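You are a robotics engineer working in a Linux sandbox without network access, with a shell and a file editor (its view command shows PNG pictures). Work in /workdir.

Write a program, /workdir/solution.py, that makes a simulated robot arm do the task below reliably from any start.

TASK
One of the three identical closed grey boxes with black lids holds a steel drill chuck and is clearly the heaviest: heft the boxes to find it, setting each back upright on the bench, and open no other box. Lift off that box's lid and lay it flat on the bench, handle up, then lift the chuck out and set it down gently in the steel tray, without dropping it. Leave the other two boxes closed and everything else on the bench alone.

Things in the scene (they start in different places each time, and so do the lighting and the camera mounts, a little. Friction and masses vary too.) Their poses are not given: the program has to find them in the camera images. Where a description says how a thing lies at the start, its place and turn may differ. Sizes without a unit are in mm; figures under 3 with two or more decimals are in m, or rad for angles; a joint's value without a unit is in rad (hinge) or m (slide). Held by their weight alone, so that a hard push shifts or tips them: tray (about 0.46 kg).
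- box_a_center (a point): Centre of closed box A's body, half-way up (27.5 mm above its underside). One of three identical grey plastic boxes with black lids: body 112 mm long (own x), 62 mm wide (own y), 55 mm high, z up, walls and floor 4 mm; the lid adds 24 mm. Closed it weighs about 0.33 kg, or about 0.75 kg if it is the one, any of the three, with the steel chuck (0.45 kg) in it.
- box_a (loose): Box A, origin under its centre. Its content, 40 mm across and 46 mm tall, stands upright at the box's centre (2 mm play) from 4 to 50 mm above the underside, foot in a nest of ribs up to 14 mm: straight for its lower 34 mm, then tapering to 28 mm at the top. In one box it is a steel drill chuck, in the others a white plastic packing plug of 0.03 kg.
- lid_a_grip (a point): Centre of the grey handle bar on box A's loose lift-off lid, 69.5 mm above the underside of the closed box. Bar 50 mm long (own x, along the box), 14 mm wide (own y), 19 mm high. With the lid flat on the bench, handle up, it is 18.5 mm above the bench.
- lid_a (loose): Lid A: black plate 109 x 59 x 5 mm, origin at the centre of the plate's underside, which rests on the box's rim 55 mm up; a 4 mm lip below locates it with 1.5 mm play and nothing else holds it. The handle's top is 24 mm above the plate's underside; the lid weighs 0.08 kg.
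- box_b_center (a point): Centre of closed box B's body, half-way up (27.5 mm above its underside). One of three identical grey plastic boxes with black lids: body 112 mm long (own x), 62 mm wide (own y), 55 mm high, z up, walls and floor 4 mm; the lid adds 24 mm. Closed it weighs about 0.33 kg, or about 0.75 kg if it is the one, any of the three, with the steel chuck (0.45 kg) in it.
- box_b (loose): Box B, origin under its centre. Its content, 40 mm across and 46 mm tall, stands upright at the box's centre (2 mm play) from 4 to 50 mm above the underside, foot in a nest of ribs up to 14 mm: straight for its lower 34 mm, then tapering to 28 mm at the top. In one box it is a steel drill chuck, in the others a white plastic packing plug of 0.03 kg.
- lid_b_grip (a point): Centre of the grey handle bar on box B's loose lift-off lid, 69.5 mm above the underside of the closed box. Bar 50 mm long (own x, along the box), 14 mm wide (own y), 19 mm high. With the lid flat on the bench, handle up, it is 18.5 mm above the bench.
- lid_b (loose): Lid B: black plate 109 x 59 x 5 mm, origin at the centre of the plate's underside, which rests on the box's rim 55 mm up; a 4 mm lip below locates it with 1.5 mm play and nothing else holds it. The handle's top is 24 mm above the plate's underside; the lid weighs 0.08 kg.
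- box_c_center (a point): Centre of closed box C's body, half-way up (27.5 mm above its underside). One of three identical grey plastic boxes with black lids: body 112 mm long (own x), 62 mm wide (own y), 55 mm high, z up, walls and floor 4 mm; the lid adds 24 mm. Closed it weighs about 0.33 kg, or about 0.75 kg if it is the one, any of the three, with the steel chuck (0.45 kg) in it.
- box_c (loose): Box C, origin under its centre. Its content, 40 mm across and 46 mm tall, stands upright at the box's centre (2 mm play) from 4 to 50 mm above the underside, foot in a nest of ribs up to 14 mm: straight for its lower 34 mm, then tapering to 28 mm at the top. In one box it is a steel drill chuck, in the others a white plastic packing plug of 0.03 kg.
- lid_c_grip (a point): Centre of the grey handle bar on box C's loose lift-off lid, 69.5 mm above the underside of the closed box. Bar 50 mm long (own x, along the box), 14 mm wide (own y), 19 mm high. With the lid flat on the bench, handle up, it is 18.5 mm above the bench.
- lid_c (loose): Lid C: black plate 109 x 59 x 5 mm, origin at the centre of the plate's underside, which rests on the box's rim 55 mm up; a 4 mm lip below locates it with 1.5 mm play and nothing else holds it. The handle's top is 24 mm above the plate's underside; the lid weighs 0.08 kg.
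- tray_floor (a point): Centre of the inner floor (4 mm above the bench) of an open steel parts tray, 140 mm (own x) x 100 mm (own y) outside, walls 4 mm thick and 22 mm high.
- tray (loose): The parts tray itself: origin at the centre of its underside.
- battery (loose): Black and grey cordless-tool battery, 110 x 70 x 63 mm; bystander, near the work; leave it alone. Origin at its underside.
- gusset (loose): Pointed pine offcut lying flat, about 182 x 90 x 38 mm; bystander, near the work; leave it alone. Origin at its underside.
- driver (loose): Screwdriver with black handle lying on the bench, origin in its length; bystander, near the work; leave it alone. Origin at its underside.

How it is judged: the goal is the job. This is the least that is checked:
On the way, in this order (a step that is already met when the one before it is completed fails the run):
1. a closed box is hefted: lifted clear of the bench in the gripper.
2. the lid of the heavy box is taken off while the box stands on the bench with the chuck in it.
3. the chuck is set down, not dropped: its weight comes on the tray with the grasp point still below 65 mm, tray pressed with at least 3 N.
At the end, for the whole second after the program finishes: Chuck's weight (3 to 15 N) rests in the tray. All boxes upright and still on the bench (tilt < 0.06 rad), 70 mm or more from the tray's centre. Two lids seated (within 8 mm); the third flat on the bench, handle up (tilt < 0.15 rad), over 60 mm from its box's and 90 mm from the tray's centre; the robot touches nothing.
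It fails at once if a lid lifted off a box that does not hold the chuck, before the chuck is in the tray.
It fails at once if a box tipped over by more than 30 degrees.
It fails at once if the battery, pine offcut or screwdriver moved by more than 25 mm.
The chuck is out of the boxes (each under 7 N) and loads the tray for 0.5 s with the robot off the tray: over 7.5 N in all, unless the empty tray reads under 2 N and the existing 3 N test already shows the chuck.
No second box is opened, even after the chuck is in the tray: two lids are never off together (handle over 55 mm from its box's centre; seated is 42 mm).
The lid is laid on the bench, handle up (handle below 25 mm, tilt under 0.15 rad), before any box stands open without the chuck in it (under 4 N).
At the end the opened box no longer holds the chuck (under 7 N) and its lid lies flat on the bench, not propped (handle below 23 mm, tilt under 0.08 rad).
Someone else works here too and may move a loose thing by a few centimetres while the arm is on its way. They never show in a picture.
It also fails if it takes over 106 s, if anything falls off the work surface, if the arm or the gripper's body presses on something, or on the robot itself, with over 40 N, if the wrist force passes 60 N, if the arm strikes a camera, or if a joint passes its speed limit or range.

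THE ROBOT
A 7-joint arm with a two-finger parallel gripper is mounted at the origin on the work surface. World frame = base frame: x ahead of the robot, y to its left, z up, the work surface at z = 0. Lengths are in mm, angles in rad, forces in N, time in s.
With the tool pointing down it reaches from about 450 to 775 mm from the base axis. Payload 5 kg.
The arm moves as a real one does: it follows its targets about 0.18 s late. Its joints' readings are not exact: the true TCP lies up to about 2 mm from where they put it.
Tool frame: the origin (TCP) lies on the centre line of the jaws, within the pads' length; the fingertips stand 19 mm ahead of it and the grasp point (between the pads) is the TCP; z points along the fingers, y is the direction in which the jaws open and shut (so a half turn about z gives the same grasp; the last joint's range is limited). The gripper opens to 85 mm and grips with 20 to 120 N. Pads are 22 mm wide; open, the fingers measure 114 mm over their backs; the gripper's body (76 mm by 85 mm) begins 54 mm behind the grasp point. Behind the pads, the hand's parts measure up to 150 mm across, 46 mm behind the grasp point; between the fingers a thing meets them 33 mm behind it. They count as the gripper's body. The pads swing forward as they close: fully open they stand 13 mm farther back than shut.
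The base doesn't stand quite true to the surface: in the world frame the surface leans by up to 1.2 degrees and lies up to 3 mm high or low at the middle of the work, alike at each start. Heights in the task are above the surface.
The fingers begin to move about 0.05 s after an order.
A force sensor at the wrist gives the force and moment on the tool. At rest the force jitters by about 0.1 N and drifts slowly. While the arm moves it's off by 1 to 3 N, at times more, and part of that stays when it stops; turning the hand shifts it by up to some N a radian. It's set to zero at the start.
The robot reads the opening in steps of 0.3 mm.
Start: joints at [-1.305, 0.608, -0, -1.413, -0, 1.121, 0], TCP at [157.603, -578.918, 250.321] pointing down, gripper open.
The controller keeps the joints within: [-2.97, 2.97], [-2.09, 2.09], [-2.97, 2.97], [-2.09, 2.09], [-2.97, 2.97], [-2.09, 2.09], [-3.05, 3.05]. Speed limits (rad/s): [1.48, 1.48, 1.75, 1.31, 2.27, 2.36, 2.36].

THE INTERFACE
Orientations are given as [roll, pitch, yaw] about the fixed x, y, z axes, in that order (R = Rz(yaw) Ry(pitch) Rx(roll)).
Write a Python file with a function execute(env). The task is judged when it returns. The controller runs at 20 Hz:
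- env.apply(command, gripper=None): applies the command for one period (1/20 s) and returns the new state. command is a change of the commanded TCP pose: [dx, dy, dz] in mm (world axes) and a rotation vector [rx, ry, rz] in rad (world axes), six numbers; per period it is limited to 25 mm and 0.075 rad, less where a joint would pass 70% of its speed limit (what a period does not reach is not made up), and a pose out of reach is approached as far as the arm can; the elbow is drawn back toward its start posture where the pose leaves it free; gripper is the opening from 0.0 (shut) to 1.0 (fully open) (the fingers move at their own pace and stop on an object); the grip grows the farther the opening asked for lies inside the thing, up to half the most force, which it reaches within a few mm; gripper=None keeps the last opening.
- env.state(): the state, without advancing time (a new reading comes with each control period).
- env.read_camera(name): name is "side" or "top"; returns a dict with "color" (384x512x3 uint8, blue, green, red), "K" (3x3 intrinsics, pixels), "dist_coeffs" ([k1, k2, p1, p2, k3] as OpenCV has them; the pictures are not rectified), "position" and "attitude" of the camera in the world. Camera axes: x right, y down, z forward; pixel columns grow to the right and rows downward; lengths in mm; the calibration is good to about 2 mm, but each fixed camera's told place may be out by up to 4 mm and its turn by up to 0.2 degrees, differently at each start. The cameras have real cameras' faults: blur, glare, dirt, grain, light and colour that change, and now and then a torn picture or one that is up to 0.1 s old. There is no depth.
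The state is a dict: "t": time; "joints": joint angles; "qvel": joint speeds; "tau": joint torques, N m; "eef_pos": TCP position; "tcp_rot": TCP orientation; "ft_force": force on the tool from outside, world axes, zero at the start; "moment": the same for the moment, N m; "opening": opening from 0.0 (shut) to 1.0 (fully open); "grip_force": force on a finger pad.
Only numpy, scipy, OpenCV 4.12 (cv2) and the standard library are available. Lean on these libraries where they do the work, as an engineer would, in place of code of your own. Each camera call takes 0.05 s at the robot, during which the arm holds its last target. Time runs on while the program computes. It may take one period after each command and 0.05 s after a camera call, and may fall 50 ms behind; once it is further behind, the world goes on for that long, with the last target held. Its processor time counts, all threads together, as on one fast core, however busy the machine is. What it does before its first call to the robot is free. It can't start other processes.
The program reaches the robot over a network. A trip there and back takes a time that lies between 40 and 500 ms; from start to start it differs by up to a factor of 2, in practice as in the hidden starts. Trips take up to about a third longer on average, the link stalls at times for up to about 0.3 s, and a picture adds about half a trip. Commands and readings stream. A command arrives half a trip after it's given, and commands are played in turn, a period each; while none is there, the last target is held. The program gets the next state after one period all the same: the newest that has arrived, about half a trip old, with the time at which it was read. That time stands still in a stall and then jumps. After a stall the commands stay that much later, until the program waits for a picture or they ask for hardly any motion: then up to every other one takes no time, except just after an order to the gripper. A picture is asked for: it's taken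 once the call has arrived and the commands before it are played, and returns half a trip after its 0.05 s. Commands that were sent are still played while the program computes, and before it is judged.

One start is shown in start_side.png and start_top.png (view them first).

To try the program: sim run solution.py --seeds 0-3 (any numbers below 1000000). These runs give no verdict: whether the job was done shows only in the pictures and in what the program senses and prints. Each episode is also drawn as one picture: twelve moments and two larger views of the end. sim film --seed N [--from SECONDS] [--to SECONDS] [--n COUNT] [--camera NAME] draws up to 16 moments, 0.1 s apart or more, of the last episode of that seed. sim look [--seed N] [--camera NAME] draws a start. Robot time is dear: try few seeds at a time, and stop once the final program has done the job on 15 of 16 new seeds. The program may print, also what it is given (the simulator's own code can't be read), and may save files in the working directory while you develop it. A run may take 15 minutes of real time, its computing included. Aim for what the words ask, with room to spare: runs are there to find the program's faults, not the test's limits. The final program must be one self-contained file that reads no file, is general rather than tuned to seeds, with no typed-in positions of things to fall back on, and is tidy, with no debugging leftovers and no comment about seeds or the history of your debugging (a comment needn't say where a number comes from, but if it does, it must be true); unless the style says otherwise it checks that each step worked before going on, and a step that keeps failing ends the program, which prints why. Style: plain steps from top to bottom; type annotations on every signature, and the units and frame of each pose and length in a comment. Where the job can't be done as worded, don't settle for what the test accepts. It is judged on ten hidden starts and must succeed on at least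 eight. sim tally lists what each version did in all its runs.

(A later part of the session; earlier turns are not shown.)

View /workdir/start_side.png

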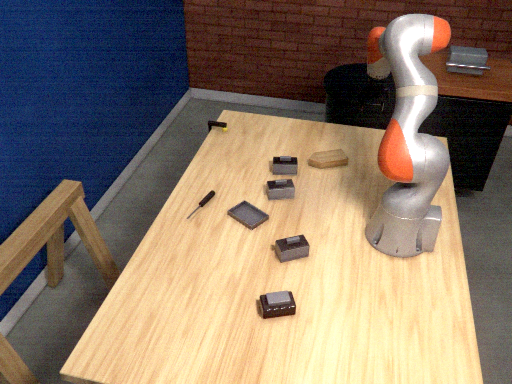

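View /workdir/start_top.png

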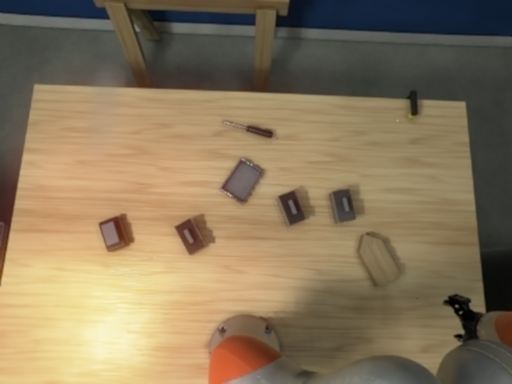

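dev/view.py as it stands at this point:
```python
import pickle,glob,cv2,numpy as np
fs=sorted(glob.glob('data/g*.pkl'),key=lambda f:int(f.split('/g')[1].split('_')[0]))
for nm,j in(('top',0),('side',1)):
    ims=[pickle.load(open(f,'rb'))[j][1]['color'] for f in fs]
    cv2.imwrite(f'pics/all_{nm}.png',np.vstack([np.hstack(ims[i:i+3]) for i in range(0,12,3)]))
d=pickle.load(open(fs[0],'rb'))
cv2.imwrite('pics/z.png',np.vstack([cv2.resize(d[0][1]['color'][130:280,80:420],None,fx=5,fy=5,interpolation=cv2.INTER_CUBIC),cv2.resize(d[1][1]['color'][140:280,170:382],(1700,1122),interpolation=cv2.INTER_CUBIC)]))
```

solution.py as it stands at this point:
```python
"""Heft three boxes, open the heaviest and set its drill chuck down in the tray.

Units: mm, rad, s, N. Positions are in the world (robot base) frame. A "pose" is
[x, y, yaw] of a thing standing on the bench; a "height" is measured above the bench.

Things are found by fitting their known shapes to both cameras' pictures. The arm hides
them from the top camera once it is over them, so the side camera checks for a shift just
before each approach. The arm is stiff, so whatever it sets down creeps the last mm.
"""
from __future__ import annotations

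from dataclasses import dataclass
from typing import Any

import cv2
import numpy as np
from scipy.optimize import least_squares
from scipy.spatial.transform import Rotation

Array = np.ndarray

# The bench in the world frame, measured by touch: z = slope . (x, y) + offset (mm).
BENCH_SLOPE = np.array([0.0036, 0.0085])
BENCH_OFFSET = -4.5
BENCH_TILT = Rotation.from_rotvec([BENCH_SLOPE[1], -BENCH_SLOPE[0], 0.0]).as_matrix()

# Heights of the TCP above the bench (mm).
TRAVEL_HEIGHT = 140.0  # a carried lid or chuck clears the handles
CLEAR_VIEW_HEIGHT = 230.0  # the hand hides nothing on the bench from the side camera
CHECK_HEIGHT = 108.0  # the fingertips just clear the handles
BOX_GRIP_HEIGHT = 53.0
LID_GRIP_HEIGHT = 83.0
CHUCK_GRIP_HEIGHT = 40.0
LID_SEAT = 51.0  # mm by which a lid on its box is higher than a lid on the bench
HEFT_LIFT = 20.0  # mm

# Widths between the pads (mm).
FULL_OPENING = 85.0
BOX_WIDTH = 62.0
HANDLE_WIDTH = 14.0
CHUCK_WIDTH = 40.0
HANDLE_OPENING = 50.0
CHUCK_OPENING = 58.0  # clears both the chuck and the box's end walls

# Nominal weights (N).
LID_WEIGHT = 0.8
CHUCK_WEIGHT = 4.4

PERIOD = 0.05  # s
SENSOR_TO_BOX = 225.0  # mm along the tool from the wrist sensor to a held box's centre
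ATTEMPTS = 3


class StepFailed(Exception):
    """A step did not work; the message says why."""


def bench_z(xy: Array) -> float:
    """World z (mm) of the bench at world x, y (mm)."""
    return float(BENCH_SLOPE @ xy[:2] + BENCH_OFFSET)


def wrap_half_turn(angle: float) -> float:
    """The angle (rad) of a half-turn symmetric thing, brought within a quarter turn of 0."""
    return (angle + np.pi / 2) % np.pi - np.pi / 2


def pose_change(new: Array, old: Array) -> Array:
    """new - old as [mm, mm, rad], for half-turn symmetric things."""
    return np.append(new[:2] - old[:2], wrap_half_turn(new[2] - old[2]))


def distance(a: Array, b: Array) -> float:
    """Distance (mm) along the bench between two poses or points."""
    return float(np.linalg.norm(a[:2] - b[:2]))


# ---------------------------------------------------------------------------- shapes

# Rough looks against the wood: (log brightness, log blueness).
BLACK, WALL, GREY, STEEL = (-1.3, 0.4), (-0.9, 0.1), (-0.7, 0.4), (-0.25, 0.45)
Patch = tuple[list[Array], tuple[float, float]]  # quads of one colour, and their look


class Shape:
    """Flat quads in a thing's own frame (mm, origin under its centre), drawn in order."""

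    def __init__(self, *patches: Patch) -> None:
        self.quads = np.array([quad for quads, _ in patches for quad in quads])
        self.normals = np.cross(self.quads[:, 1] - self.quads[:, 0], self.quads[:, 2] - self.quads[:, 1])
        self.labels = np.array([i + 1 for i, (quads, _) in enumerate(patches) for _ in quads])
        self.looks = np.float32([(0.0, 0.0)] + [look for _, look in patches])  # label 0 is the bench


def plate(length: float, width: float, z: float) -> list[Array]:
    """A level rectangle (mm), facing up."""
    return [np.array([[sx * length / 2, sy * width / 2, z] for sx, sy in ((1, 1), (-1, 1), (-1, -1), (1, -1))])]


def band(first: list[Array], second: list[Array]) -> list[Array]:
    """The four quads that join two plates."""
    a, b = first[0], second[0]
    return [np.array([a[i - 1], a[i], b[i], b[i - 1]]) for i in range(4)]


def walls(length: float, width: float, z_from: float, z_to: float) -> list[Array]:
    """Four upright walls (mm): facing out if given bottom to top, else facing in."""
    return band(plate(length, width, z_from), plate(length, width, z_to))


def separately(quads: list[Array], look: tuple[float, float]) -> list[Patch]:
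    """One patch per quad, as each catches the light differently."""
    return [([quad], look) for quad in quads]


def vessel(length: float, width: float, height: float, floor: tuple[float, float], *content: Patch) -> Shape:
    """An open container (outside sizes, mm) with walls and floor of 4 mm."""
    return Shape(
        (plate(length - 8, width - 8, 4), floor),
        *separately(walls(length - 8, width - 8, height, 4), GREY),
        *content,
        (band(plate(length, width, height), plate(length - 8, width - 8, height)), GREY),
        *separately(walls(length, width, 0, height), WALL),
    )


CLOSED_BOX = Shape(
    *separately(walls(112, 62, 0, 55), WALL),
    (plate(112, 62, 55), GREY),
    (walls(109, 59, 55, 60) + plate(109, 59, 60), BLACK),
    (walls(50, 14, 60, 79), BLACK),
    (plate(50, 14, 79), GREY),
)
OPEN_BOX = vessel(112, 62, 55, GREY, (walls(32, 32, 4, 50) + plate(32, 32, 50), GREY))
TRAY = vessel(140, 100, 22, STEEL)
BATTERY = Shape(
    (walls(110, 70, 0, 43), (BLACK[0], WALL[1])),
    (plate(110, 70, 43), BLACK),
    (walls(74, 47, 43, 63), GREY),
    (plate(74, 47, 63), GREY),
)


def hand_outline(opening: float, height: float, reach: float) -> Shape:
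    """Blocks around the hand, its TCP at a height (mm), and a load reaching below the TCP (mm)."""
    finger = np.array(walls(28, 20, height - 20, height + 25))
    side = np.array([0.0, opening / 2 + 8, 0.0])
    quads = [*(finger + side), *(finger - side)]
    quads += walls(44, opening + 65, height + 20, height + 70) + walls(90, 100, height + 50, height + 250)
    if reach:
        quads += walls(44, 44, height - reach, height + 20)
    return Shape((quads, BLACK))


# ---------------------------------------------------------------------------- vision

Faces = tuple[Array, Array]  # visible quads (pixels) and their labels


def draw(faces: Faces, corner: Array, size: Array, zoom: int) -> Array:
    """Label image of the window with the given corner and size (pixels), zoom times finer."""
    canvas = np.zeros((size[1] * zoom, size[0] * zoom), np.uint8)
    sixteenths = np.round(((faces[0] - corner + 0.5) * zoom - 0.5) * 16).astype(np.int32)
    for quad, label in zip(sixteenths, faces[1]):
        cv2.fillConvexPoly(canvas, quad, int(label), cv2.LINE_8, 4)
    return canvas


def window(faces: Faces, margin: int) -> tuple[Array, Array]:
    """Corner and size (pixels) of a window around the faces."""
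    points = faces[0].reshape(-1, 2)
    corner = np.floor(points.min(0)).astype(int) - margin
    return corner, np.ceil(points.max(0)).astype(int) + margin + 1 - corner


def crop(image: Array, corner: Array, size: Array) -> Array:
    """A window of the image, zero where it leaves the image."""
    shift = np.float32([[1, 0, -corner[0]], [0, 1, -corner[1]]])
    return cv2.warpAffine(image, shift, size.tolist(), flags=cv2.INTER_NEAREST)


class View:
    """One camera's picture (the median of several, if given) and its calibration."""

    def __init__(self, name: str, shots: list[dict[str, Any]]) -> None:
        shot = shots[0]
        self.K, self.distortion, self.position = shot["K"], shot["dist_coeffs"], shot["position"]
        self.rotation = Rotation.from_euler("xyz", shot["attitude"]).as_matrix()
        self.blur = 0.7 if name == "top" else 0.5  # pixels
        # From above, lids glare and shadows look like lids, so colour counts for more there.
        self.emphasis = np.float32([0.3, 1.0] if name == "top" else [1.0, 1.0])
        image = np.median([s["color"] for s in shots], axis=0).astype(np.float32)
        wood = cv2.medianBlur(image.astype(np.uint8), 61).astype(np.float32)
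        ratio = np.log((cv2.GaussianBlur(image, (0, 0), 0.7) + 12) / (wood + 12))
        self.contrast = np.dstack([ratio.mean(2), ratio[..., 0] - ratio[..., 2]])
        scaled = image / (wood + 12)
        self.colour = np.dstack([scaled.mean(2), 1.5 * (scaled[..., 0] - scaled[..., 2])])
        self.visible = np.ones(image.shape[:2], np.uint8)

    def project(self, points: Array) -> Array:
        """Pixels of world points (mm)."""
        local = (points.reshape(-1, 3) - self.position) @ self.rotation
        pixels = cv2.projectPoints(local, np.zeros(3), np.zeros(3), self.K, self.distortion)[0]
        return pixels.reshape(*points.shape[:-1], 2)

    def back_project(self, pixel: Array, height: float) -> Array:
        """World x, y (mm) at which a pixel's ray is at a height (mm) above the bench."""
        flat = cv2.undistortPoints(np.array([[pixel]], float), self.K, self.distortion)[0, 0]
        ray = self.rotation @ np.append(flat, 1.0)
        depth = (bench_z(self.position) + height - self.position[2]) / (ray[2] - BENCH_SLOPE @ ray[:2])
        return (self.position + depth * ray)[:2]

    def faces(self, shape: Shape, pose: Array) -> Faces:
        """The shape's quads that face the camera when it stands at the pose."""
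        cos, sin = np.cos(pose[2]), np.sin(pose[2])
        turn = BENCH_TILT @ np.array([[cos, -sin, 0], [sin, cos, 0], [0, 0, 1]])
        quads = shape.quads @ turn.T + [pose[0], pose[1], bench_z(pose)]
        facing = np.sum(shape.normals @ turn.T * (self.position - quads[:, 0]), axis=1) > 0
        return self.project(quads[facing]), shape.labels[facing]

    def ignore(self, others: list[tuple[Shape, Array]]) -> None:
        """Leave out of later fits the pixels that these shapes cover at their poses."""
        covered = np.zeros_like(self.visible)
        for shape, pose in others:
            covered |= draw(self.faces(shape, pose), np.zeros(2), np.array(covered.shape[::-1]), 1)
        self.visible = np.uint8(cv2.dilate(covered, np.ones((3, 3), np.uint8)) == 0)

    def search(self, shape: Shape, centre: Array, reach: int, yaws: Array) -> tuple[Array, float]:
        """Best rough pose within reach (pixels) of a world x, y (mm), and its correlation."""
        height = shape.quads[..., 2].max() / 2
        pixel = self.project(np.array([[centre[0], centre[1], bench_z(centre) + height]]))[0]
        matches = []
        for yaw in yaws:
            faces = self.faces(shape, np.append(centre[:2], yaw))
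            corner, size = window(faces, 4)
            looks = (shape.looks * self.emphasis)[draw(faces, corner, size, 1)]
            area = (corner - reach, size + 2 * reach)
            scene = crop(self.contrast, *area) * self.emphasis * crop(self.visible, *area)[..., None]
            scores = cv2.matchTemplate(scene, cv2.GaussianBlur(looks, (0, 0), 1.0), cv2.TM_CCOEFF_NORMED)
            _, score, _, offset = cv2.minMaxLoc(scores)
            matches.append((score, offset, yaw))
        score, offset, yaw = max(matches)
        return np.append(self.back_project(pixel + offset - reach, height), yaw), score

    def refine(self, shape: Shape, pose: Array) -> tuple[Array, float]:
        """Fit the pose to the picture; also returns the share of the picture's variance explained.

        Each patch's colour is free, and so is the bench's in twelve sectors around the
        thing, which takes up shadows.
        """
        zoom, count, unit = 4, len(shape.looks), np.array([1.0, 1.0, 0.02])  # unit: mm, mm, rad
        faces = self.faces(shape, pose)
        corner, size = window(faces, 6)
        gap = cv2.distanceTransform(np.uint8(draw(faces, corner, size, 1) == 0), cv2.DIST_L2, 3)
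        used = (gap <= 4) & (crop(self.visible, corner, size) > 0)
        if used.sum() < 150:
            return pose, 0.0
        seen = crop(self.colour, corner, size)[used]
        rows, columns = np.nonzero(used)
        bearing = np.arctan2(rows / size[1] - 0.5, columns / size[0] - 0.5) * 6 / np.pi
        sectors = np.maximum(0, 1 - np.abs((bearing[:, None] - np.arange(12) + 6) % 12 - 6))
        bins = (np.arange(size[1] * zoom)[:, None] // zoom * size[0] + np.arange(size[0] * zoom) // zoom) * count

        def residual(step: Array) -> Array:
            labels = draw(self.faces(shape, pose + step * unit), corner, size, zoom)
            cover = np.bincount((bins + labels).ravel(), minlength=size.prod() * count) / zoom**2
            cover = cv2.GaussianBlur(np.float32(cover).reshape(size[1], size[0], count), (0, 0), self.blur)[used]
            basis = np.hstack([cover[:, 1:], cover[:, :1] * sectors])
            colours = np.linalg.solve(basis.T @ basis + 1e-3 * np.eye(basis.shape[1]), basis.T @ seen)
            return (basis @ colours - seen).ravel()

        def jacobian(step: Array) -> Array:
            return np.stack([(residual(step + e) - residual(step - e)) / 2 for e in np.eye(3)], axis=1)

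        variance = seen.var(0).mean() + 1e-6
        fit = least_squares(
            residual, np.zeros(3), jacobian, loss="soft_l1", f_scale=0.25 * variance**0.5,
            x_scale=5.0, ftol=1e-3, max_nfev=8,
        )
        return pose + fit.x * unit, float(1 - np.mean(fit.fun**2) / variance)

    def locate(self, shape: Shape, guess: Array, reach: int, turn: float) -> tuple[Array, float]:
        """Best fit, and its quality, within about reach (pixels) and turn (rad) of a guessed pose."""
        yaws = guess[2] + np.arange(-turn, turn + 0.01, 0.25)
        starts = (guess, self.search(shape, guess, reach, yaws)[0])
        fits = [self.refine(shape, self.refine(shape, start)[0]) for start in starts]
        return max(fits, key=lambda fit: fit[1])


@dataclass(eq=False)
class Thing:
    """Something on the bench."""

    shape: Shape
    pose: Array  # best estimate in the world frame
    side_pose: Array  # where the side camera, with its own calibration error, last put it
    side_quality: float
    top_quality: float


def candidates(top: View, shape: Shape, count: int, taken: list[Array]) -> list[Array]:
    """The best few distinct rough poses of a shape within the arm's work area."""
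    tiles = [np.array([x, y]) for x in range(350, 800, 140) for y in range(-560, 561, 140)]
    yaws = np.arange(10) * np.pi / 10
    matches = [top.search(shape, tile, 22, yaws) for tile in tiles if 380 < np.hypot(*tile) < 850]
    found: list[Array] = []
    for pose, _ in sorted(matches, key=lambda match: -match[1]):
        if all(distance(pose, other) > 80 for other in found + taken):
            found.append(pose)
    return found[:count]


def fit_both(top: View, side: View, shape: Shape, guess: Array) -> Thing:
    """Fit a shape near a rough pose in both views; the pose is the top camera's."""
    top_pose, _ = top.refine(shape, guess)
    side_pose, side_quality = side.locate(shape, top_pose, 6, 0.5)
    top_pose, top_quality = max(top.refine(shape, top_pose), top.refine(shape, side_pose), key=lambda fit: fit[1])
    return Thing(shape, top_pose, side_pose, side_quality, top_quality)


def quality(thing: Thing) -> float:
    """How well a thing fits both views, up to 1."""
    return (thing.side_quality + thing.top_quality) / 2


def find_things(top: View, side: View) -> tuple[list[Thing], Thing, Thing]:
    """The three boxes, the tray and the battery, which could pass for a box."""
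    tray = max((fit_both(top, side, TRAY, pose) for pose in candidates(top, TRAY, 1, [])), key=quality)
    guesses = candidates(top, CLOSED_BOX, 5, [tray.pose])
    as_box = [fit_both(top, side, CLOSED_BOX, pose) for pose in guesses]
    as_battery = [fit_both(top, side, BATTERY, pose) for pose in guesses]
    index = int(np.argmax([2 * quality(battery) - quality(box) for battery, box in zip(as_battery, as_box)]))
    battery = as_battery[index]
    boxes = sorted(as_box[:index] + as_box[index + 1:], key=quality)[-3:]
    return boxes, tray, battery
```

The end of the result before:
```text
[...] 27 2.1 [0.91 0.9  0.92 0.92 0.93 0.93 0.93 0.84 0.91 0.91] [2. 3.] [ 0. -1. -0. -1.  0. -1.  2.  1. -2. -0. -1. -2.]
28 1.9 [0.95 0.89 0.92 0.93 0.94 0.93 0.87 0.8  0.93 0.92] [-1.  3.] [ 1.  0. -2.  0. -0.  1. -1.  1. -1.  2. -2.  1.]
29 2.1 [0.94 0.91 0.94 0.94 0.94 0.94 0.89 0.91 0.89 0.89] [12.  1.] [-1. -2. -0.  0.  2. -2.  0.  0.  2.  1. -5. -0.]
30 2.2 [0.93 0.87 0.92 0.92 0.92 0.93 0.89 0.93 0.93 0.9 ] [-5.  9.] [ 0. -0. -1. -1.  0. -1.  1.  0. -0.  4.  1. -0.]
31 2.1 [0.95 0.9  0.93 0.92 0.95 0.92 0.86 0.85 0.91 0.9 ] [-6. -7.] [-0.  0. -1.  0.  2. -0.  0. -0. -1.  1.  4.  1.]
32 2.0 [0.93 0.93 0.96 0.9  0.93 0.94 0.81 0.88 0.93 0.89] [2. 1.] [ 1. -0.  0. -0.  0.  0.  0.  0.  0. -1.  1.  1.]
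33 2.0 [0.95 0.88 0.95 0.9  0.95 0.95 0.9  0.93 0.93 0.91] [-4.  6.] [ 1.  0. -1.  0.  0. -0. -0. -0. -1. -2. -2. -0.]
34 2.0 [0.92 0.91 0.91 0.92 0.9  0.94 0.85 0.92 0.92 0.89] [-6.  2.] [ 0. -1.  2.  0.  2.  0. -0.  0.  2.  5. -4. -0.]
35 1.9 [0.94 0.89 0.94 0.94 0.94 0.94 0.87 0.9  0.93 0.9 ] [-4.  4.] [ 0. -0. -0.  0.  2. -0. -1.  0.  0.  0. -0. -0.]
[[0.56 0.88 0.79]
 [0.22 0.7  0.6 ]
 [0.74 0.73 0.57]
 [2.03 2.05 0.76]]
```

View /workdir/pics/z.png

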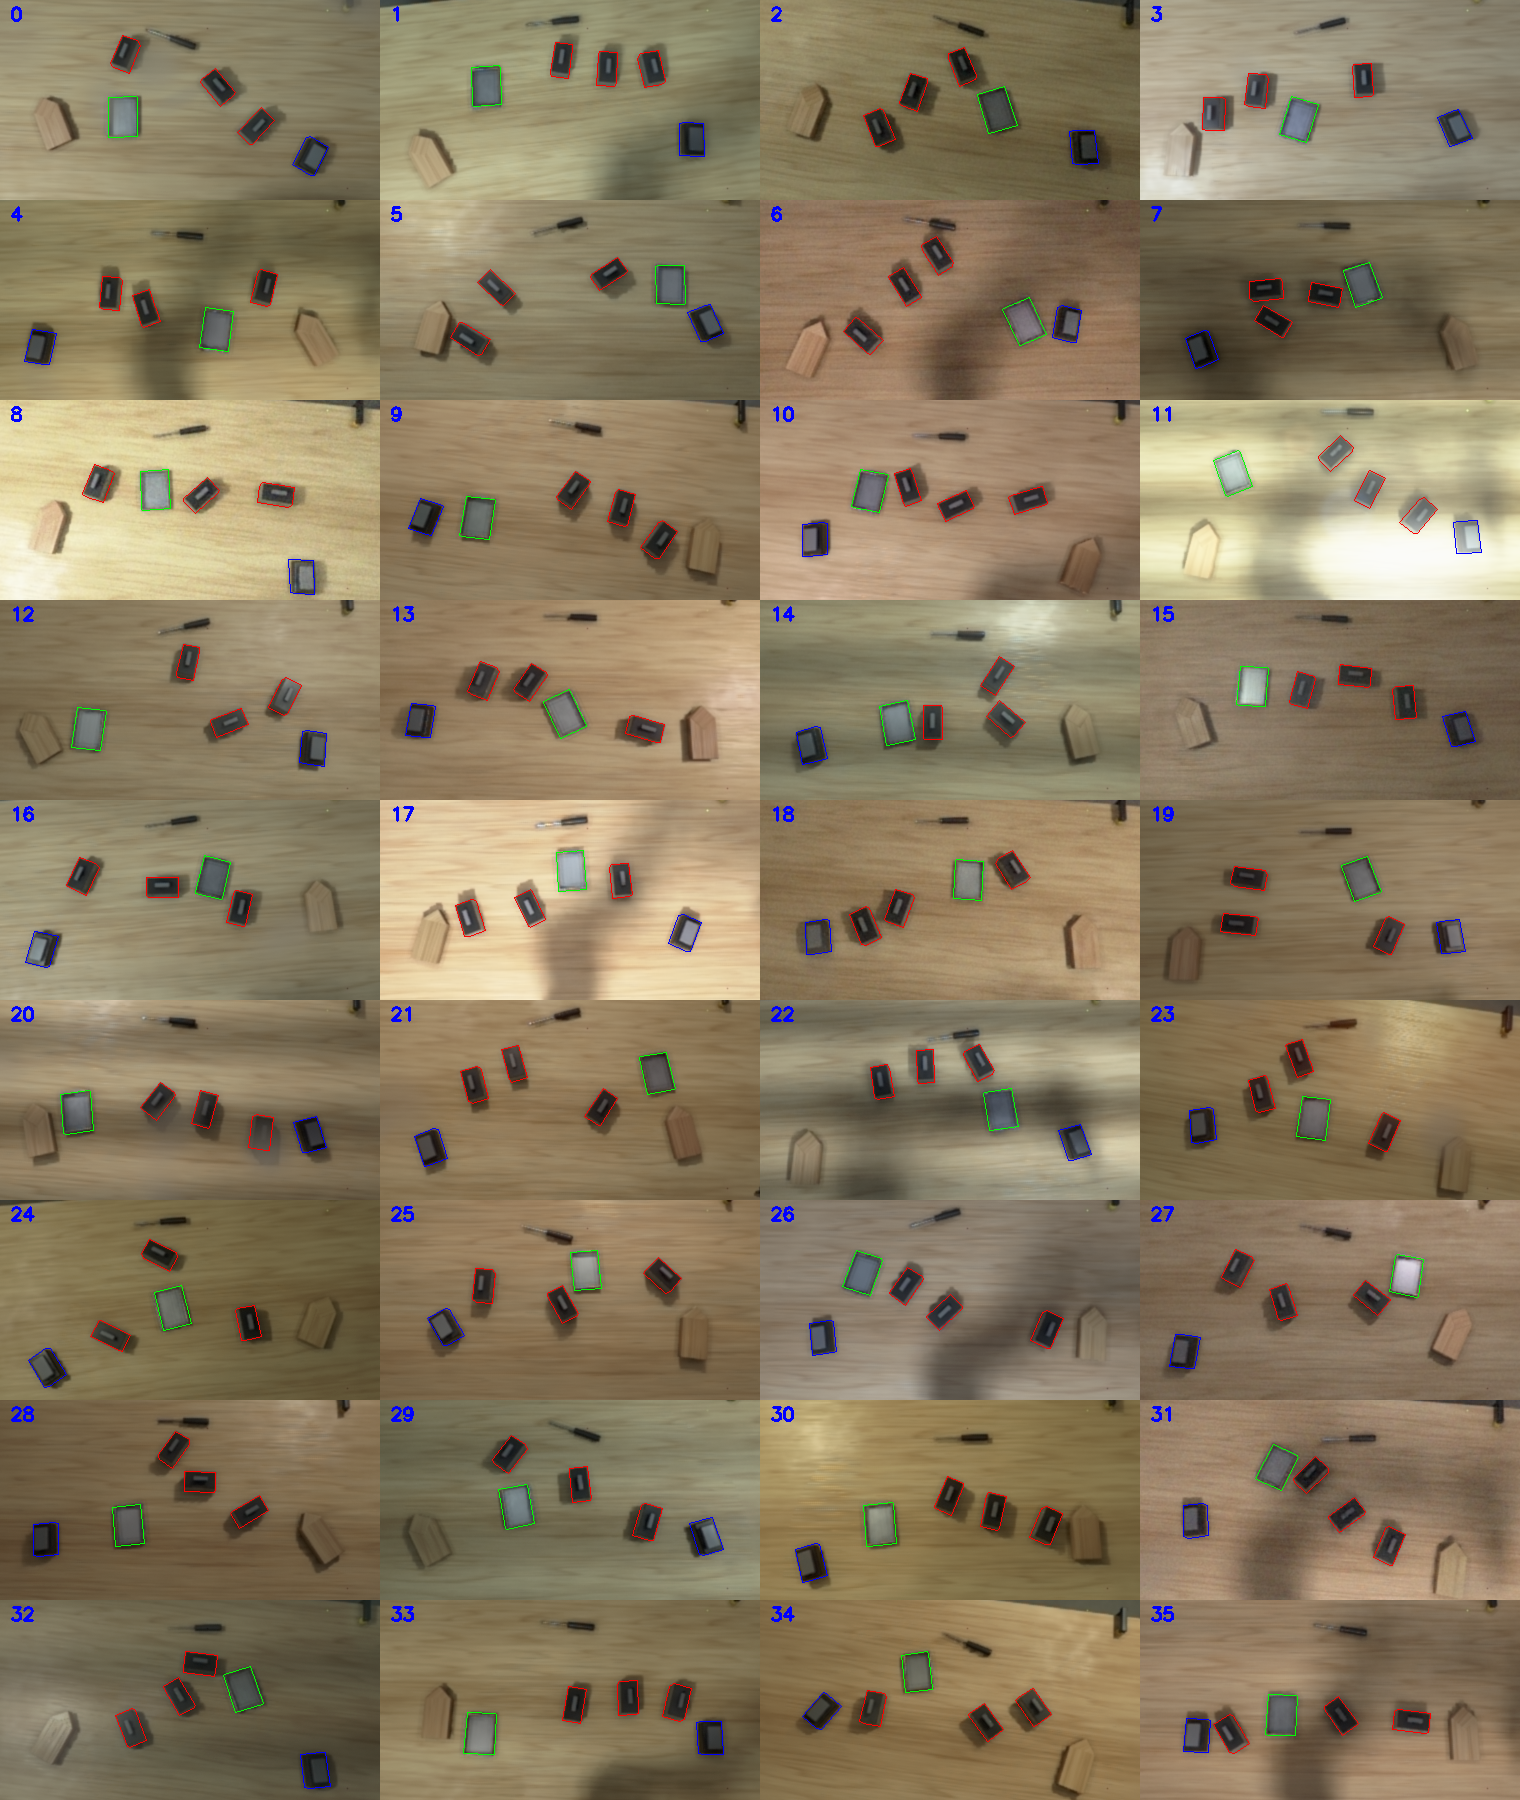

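```bash
cd /workdir; python3 - <<'E'
s=open('solution.py').read()
s=s[:s.index('def find_things')]
s+='''def find_things(top: View, side: View) -> tuple[list[Thing], Thing, Thing]:
    """The three boxes, the tray and the battery, which could pass for a box."""
    trays = candidates(top, TRAY, 2, [])
    best = int(np.argmax([
        top.search(TRAY, pose, 3, pose[2:])[1] + side.search(TRAY, pose, 6, pose[2:])[1] for pose in trays
    ]))
    tray = fit_both(top, side, TRAY, trays[best])
    guesses = candidates(top, CLOSED_BOX, 5, [tray.pose])
    as_box = [fit_both(top, side, CLOSED_BOX, pose) for pose in guesses]
    as_battery = [fit_both(top, side, BATTERY, pose) for pose in guesses]
    index = int(np.argmax([2 * quality(battery) - quality(box) for battery, box in zip(as_battery, as_box)]))
    boxes = sorted(as_box[:index] + as_box[index + 1:], key=quality)[-3:]
    return boxes, tray, as_battery[index]


def merge_views(boxes: list[Thing], tray: Thing) -> bool:
    """Blend both cameras' poses into each thing's pose; False if they do not tell one story."""
    # The calibration errors put one offset between the cameras. The top camera, being
    # nearer and looking straight down, gets the smaller share of the blame.
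    offset = np.median([pose_change(box.side_pose, box.pose) for box in boxes], axis=0) * [1, 1, 0]
    for thing in boxes + [tray]:
        mismatch = pose_change(thing.side_pose, thing.pose) - offset
        misfit_top, misfit_side = (1 - thing.top_quality) ** 2, (1 - thing.side_quality) ** 2
        if quality(thing) < 0.65 or np.linalg.norm(mismatch[:2]) > 20:
            return False
        thing.pose = thing.pose + offset * [0.34, 0.18, 0] + mismatch * misfit_top / (misfit_top + misfit_side)
    return True


def free_spot(top: View, things: list[Thing], near: Array) -> Array:
    """World x, y (mm) of bare bench within reach, well clear of everything and close to near."""
    smooth = cv2.GaussianBlur(top.contrast, (0, 0), 0.8)
    slopes = np.hypot(cv2.Sobel(smooth, -1, 1, 0), cv2.Sobel(smooth, -1, 0, 1)) / 8
    cell = 5.0  # mm
    x, y = np.meshgrid(np.arange(100, 950, cell), np.arange(-750, 750, cell), indexing="ij")
    pixels = top.project(np.dstack([x, y, BENCH_SLOPE[0] * x + BENCH_SLOPE[1] * y + BENCH_OFFSET]))
    edges = cv2.remap(slopes, np.float32(pixels), None, cv2.INTER_LINEAR)
    # Whatever has edges well above the wood's grain is in the way, known or not.
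    busy = np.any(edges > np.maximum(3.5 * np.percentile(edges, 70, axis=(0, 1)), 0.02), axis=2)
    busy = cv2.morphologyEx(np.uint8(busy), cv2.MORPH_OPEN, np.ones((2, 2), np.uint8)) > 0
    for thing in things:
        busy |= np.hypot(x - thing.pose[0], y - thing.pose[1]) < 65
    room = cv2.distanceTransform(np.uint8(~busy), cv2.DIST_L2, 5) * cell
    reachable = (np.hypot(x, y) > 470) & (np.hypot(x, y) < 730) & (x > 250) & (np.abs(y) < 600)
    merit = np.minimum(room, 135) - 0.04 * np.hypot(x - near[0], y - near[1])
    best = np.unravel_index(np.argmax(np.where(reachable, merit, -np.inf)), x.shape)
    if room[best] < 80:
        raise StepFailed("there is no free place for the lid")
    return np.array([x[best], y[best]])


# ---------------------------------------------------------------------------- arm


def elbow_angle(radius: float, height: float) -> float:
    """Bend of the elbow (rad) with the tool down, at a radius and height (mm)."""
    upper_arm, forearm, shoulder_z, wrist_to_tcp = 420.0, 400.0, 360.0, 280.0
    span = np.hypot(radius, height + wrist_to_tcp - shoulder_z)
    return float(np.arccos(np.clip((span**2 - upper_arm**2 - forearm**2) / (2 * upper_arm * forearm), -1, 1)))


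def tool_attitude(yaw: float) -> Rotation:
    """The tool pointing square at the bench, jaws moving across the yaw (rad) direction."""
    return Rotation.from_matrix(BENCH_TILT) * Rotation.from_euler("xyz", [np.pi, 0.0, yaw])


class Arm:
    """Moves the tool, pointing down, and keeps track of what was commanded."""

    def __init__(self, env: Any) -> None:
        self.env = env
        self.state = env.state()
        self.opening = FULL_OPENING  # mm, commanded
        self.load_reach = 0.0  # mm that a held thing hangs below the TCP
        self.yaw = float(self.state["tcp_rot"][2])  # rad, commanded
        self.adopt_reading()

    def adopt_reading(self) -> None:
        """Take the resting arm's measured pose as the commanded one."""
        self.position = np.array(self.state["eef_pos"])
        self.attitude = Rotation.from_euler("xyz", self.state["tcp_rot"])

    @property
    def height(self) -> float:
        """Commanded height (mm) of the TCP above the bench."""
        return float(self.position[2] - bench_z(self.position))

    @property
    def pose(self) -> Array:
        """Commanded [x, y, yaw] of the TCP."""
        return np.append(self.position[:2], self.yaw)

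    def command(self, position: Array, attitude: Rotation) -> None:
        """Command a world TCP position (mm) and attitude for one period."""
        change = np.append(position - self.position, (attitude * self.attitude.inv()).as_rotvec())
        self.state = self.env.apply(change, self.opening / FULL_OPENING)
        self.position, self.attitude = position, attitude
        if np.linalg.norm(self.state["ft_force"]) > 45:
            raise StepFailed("the hand ran into something")

    def hold(self, seconds: float) -> Array:
        """Stay put; returns the mean wrist force (N) and moment (N m) meanwhile, world axes."""
        readings = []
        for _ in range(round(seconds / PERIOD)):
            self.command(self.position, self.attitude)
            readings.append(np.append(self.state["ft_force"], self.state["moment"]))
        return np.mean(readings, axis=0)

    def glide(self, pose: Array, height: float) -> None:
        """Command a smooth arc about the base to a pose, at a height (mm), without waiting for it."""
        start = np.array([np.hypot(*self.position[:2]), np.arctan2(*self.position[1::-1]), self.height, self.yaw])
        bearing = np.arctan2(pose[1], pose[0])
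        twist = self.yaw - start[1]  # the last joint's angle, sign apart
        twist += wrap_half_turn(pose[2] - bearing - twist)
        if abs(twist) > 2.7:
            twist -= np.pi * np.sign(twist)
        end = np.array([np.hypot(*pose[:2]), bearing, height, bearing + twist])
        radial, swing, rise, turn = end - start
        bend = elbow_angle(end[0], end[2]) - elbow_angle(start[0], start[2])
        seconds = 0.3 + 1.5 * max(
            abs(swing) / 0.85, abs(bend) / 0.65, abs(turn) / 1.3, abs(turn - swing) / 1.4, np.hypot(radial, rise) / 180
        )
        for share in np.linspace(0, 1, int(seconds / PERIOD) + 2)[1:]:
            radius, bearing, level, self.yaw = start + (end - start) * share**2 * (3 - 2 * share)
            xy = radius * np.array([np.cos(bearing), np.sin(bearing)])
            self.command(np.append(xy, bench_z(xy) + level), tool_attitude(self.yaw))

    def arrived(self) -> bool:
        """Wait for the arm to catch up with its commands; False if it stops short."""
        for _ in range(30):
            turn = (self.attitude * Rotation.from_euler("xyz", self.state["tcp_rot"]).inv()).magnitude()
            if np.linalg.norm(self.state["eef_pos"] - self.position) < 0.15 and turn < 0.003:
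                return True
            self.hold(PERIOD)
        return False

    def move(self, pose: Array, height: float) -> None:
        """Go to a pose, at a height (mm), and check that the arm got there."""
        for _ in range(ATTEMPTS):
            self.glide(pose, height)
            if self.arrived():
                return
            self.adopt_reading()
        raise StepFailed(f"the arm cannot reach x, y = {pose[:2].round()} mm")

    def travel(self, pose: Array) -> None:
        """Rise, cross to a pose and come down to just above the handles."""
        if self.height < TRAVEL_HEIGHT - 1:
            self.glide(self.pose, TRAVEL_HEIGHT)
        self.move(pose, TRAVEL_HEIGHT)

    def open(self, width: float) -> None:
        """Open the jaws to a width (mm)."""
        self.opening, self.load_reach = width, 0.0
        for _ in range(40):
            self.hold(PERIOD)
            if abs(self.state["opening"] * FULL_OPENING - width) < 2:
                return
        raise StepFailed("the jaws do not open")

    def grips(self, width: float) -> bool:
        """Whether the jaws are pressing on something of about this width (mm)."""
        return self.state["grip_force"] > 10 and abs(self.state["opening"] * FULL_OPENING - width) < 5

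    def close_on(self, width: float) -> bool:
        """Close gently on a thing of a width (mm); False if it is not there."""
        while self.opening > width - 8:
            self.opening -= 2.0
            self.hold(PERIOD)
        for _ in range(30):
            self.hold(PERIOD)
            if self.grips(width):
                self.hold(0.3)
                return self.grips(width)
        return False

    def set_down(self, height: float, weight: float) -> None:
        """Lower a load of a weight (N) until it is carried, expected at a TCP height (mm)."""
        self.move(self.pose, height + 2.0)
        self.hold(0.15)
        hanging = self.hold(0.2)[2]
        lead = np.array([0.0, 0.0, 0.3])  # mm; commanding no farther than this past the arm bounds the force
        while self.state["ft_force"][2] - hanging < weight + 0.7:
            if self.height < height - 5:
                raise StepFailed("the load found nothing to rest on")
            self.command(np.append(self.position[:2], self.state["eef_pos"][2]) - lead, self.attitude)
        self.command(np.append(self.position[:2], self.state["eef_pos"][2]), self.attitude)


# ---------------------------------------------------------------------------- steps


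def survey(arm: Arm) -> tuple[list[Thing], Thing, Thing, View]:
    """Find the boxes, the tray and the battery; also returns the top view."""
    for _ in range(ATTEMPTS):
        shots = [(arm.env.read_camera("top"), arm.env.read_camera("side")) for _ in range(3)]
        top, side = View("top", [s[0] for s in shots]), View("side", [s[1] for s in shots])
        boxes, tray, battery = find_things(top, side)
        if merge_views(boxes, tray):
            return boxes, tray, battery, top
    raise StepFailed("the cameras do not show three boxes and a tray")


def sight(arm: Arm, thing: Thing, things: list[Thing], reach: int) -> tuple[Array, float]:
    """The thing's pose and fit quality in a new side picture, searched within reach (pixels)."""
    side = View("side", [arm.env.read_camera("side")])
    hand = hand_outline(arm.state["opening"] * FULL_OPENING, arm.height, arm.load_reach)
    hand_pose = arm.pose + (thing.side_pose - thing.pose) * [1, 1, 0]
    side.ignore([(hand, hand_pose)] + [(other.shape, other.side_pose) for other in things if other is not thing])
    return side.locate(thing.shape, thing.side_pose, reach, 0.5)


def same_place(a: Array, b: Array, tolerance: float) -> bool:
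    """Whether two poses agree to a tolerance (mm) at 50 mm from their centres, too."""
    return distance(a, b) < tolerance and abs(pose_change(a, b)[2]) * 50 < tolerance


def steady_sight(arm: Arm, thing: Thing, things: list[Thing]) -> tuple[Array, float]:
    """Sight the thing until two pictures agree, so that a torn one cannot mislead."""
    previous, _ = sight(arm, thing, things, 22)
    for _ in range(2 * ATTEMPTS):
        pose, fit = sight(arm, thing, things, 22)
        if same_place(pose, previous, 2.5) and fit > thing.side_quality - 0.25:
            return previous + pose_change(pose, previous) / 2, fit
        previous = pose
    raise StepFailed("the side camera has lost sight of what the hand is going for")


def approach(arm: Arm, thing: Thing, things: list[Thing], turn: float, tolerance: float) -> None:
    """Hover over a thing, turned (rad) from it, and follow it if it has shifted past a tolerance (mm)."""
    for _ in range(ATTEMPTS + 1):
        arm.travel(thing.pose + [0, 0, turn])
        arm.move(arm.pose, CHECK_HEIGHT)
        pose, fit = sight(arm, thing, things, 14)
        if same_place(pose, thing.side_pose, tolerance) and fit > thing.side_quality - 0.25:
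            return
        arm.move(arm.pose, CLEAR_VIEW_HEIGHT)
        pose, _ = steady_sight(arm, thing, things)
        if not same_place(pose, thing.side_pose, tolerance):
            print(f"following a thing that has moved by {distance(pose, thing.side_pose):.0f} mm")
            thing.pose = thing.pose + pose_change(pose, thing.side_pose)
        thing.side_pose = pose
    raise StepFailed("what the hand is going for will not hold still")


def grasp(
    arm: Arm, thing: Thing, things: list[Thing], turn: float, height: float, opening: float, width: float
) -> Array:
    """Grip a width (mm) over a thing's centre; returns the empty hand's wrist force and moment."""
    for _ in range(ATTEMPTS):
        arm.opening = opening
        approach(arm, thing, things, turn, 4.0)
        arm.move(arm.pose, height)
        empty = arm.hold(0.3)
        if arm.close_on(width):
            return empty
        arm.open(opening)
    raise StepFailed(f"the jaws found nothing {width:.0f} mm wide to grip")


def weigh(arm: Arm, empty: Array, height: float) -> Array:
    """Lift the load to a TCP height (mm); returns its force (N) and moment (N m) on the wrist."""
    arm.move(arm.pose, height)
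    arm.hold(0.15)
    return arm.hold(0.4) - empty


def heft(arm: Arm, box: Thing, things: list[Thing]) -> float:
    """Lift a closed box by its body and stand it back; returns its weight (N)."""
    empty = grasp(arm, box, things, 0.0, BOX_GRIP_HEIGHT, FULL_OPENING, BOX_WIDTH)
    load = weigh(arm, empty, BOX_GRIP_HEIGHT + HEFT_LIFT)
    weight = -load[2]
    if weight < 1.5 or not arm.grips(BOX_WIDTH):
        raise StepFailed("a box did not come up with the hand")
    arm.set_down(BOX_GRIP_HEIGHT - 0.7, weight)
    arm.open(FULL_OPENING)
    arm.move(arm.pose, TRAVEL_HEIGHT)

    # The jaws have centred the box across its width, and the moment told how far it
    # hung off centre along its length. That is better than the cameras' calibration.
    along = np.array([np.cos(arm.yaw), np.sin(arm.yaw)])
    lever = 1000 * np.array([load[4], -load[3]]) / weight + SENSOR_TO_BOX * BENCH_TILT[:2, 2]
    off_centre = float(np.clip(lever @ along, -10, 10))
    box.pose = arm.pose + np.append(off_centre * along, 0.0)
    pose, _ = steady_sight(arm, box, things)
    if distance(pose, box.side_pose) > 14:  # more than the jaws can have pushed it
        box.pose = box.pose + pose_change(pose, box.side_pose)
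    box.side_pose = pose
    return float(weight)


def take_off_lid(arm: Arm, box: Thing, things: list[Thing], top: View) -> None:
    """Lift the lid off a box and lay it on a free part of the bench, handle up."""
    spot = free_spot(top, things, box.pose)
    empty = grasp(arm, box, things, 0.0, LID_GRIP_HEIGHT, HANDLE_OPENING, HANDLE_WIDTH)
    weight = -weigh(arm, empty, LID_GRIP_HEIGHT + 20)[2]
    if weight > LID_WEIGHT + 3 or not arm.grips(HANDLE_WIDTH):
        raise StepFailed("the lid did not come off")
    box.shape = OPEN_BOX
    arm.travel(np.append(spot, arm.yaw))
    if not arm.grips(HANDLE_WIDTH):
        raise StepFailed("the lid slipped from the jaws")
    arm.set_down(LID_GRIP_HEIGHT - LID_SEAT, LID_WEIGHT)
    arm.open(HANDLE_OPENING)
    things.append(Thing(LOOSE_LID, arm.pose, arm.pose + (box.side_pose - box.pose) * [1, 1, 0], 0.0, 0.0))


def move_chuck(arm: Arm, box: Thing, tray: Thing, things: list[Thing]) -> None:
    """Lift the chuck out of the open box and stand it in the middle of the tray."""
    # Only along the box is there room for the fingers beside the chuck.
    empty = grasp(arm, box, things, np.pi / 2, CHUCK_GRIP_HEIGHT, CHUCK_OPENING, CHUCK_WIDTH)
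    weight = -weigh(arm, empty, CHECK_HEIGHT)[2]
    if not 0.5 * CHUCK_WEIGHT < weight < 1.6 * CHUCK_WEIGHT:
        raise StepFailed(f"what came out of the box weighs {weight:.1f} N, which is not the chuck")
    arm.load_reach = CHUCK_GRIP_HEIGHT
    approach(arm, tray, things, np.pi / 2, 8.0)
    if not arm.grips(CHUCK_WIDTH):
        raise StepFailed("the chuck slipped from the jaws")
    arm.set_down(CHUCK_GRIP_HEIGHT, weight)  # the tray's floor is as thick as the box's
    arm.open(CHUCK_OPENING)
    arm.move(arm.pose, CLEAR_VIEW_HEIGHT)


def execute(env: Any) -> None:
    """Do the job, or print why it could not be done."""
    cv2.setNumThreads(1)
    arm = Arm(env)
    try:
        boxes, tray, battery, top = survey(arm)
        things = boxes + [tray, battery]

        boxes.sort(key=lambda box: np.arctan2(box.pose[1], box.pose[0]))
        weights = [heft(arm, box, things) for box in boxes]
        print("box weights (N):", np.round(weights, 1))
        _, second, heaviest = np.argsort(weights)
        if weights[heaviest] - weights[second] < 0.4 * CHUCK_WEIGHT:
            raise StepFailed("no box is clearly the heaviest")

        take_off_lid(arm, boxes[heaviest], things, top)
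        move_chuck(arm, boxes[heaviest], tray, things)
        print("done: the chuck is in the tray")
    except StepFailed as failure:
        print("stopped:", failure)
'''
s=s.replace('''OPEN_BOX =''','''LOOSE_LID = Shape((plate(109, 59, 9), BLACK), (walls(50, 14, 9, 28) + plate(50, 14, 28), GREY))
OPEN_BOX =''',1)
open('solution.py','w').write(s)
E
cat > dev/t6.py <<'E'
import sys; sys.path.insert(0,'.')
import pickle,glob,time
src=open('solution.py').read().replace("    if room[best] < 80:","    global DBG; DBG=(busy,pixels,room[best])\n    if room[best] < 0:")
exec(src)
cv2.setNumThreads(1)
fs=sorted(glob.glob('data/g*.pkl'),key=lambda f:(int(f.split('/g')[1].split('_')[0]),f))
ims=[]
for k,f in enumerate(fs):
    d=pickle.load(open(f,'rb'))
    top=View('top',[d[i][1] for i in (0,2,4)]); side=View('side',[d[i][1] for i in (1,3,5)])
    boxes,tray,bat=find_things(top,side); ok=merge_views(boxes,tray)
    im=d[0][1]['color'].copy(); R=[];t=time.process_time()
    for b in boxes:
        s=free_spot(top,boxes+[tray,bat],b.pose);R.append(round(DBG[2]))
        cv2.circle(im,top.project(np.array([[*s,0]]))[0].astype(int),18,(0,255,0))
    p=DBG[1][DBG[0]].astype(int); im[p[:,1],p[:,0]]=(0,0,255)
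    cv2.circle(im,top.project(np.array([[*tray.pose[:2],0]]))[0].astype(int),5,(255,0,0),-1)
    print(k,ok,R,round((time.process_time()-t)/3,2),end='; ')
    ims.append(im[100:320,50:470])
cv2.imwrite('pics/z.png',np.vstack([np.hstack(ims[i:i+4]) for i in range(0,36,4)]))
E
OPENBLAS_NUM_THREADS=1 python3 dev/t6.py
```

View /workdir/pics/z.png

```text
0 True [135, 137, 135] 0.03; 1 True [135, 137, 137] 0.02; 2 True [137, 137, 138] 0.02; 3 True [126, 126, 135] 0.02; 4 True [130, 130, 137] 0.02; 5 True [137, 135, 137] 0.02; 6 True [136, 137, 135] 0.02; 7 True [137, 136, 137] 0.02; 8 True [137, 135, 135] 0.02; 9 True [136, 136, 136] 0.02; 10 True [135, 137, 135] 0.02; 11 True [137, 136, 136] 0.02; 12 True [135, 135, 135] 0.02; 13 True [136, 135, 135] 0.02; 14 True [135, 135, 128] 0.02; 15 True [112, 121, 111] 0.02; 16 True [136, 135, 136] 0.02; 17 True [135, 136, 136] 0.02; 18 True [135, 137, 136] 0.02; 19 True [135, 135, 136] 0.02; 20 True [135, 136, 137] 0.02; 21 True [136, 136, 135] 0.02; 22 True [138, 135, 137] 0.02; 23 True [136, 135, 135] 0.02; 24 True [135, 135, 136] 0.02; 25 True [127, 127, 136] 0.02; 26 True [135, 137, 135] 0.02; 27 True [111, 124, 124] 0.02; 28 True [136, 135, 135] 0.02; 29 True [136, 136, 136] 0.02; 30 True [136, 136, 138] 0.02; 31 True [137, 138, 135] 0.02; 32 True [137, 135, 136] 0.02; 33 True [138, 135, 136] 0.02; 34 True [130, 121, 130] 0.02; 35 True [136, 137, 135] 0.02;
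```

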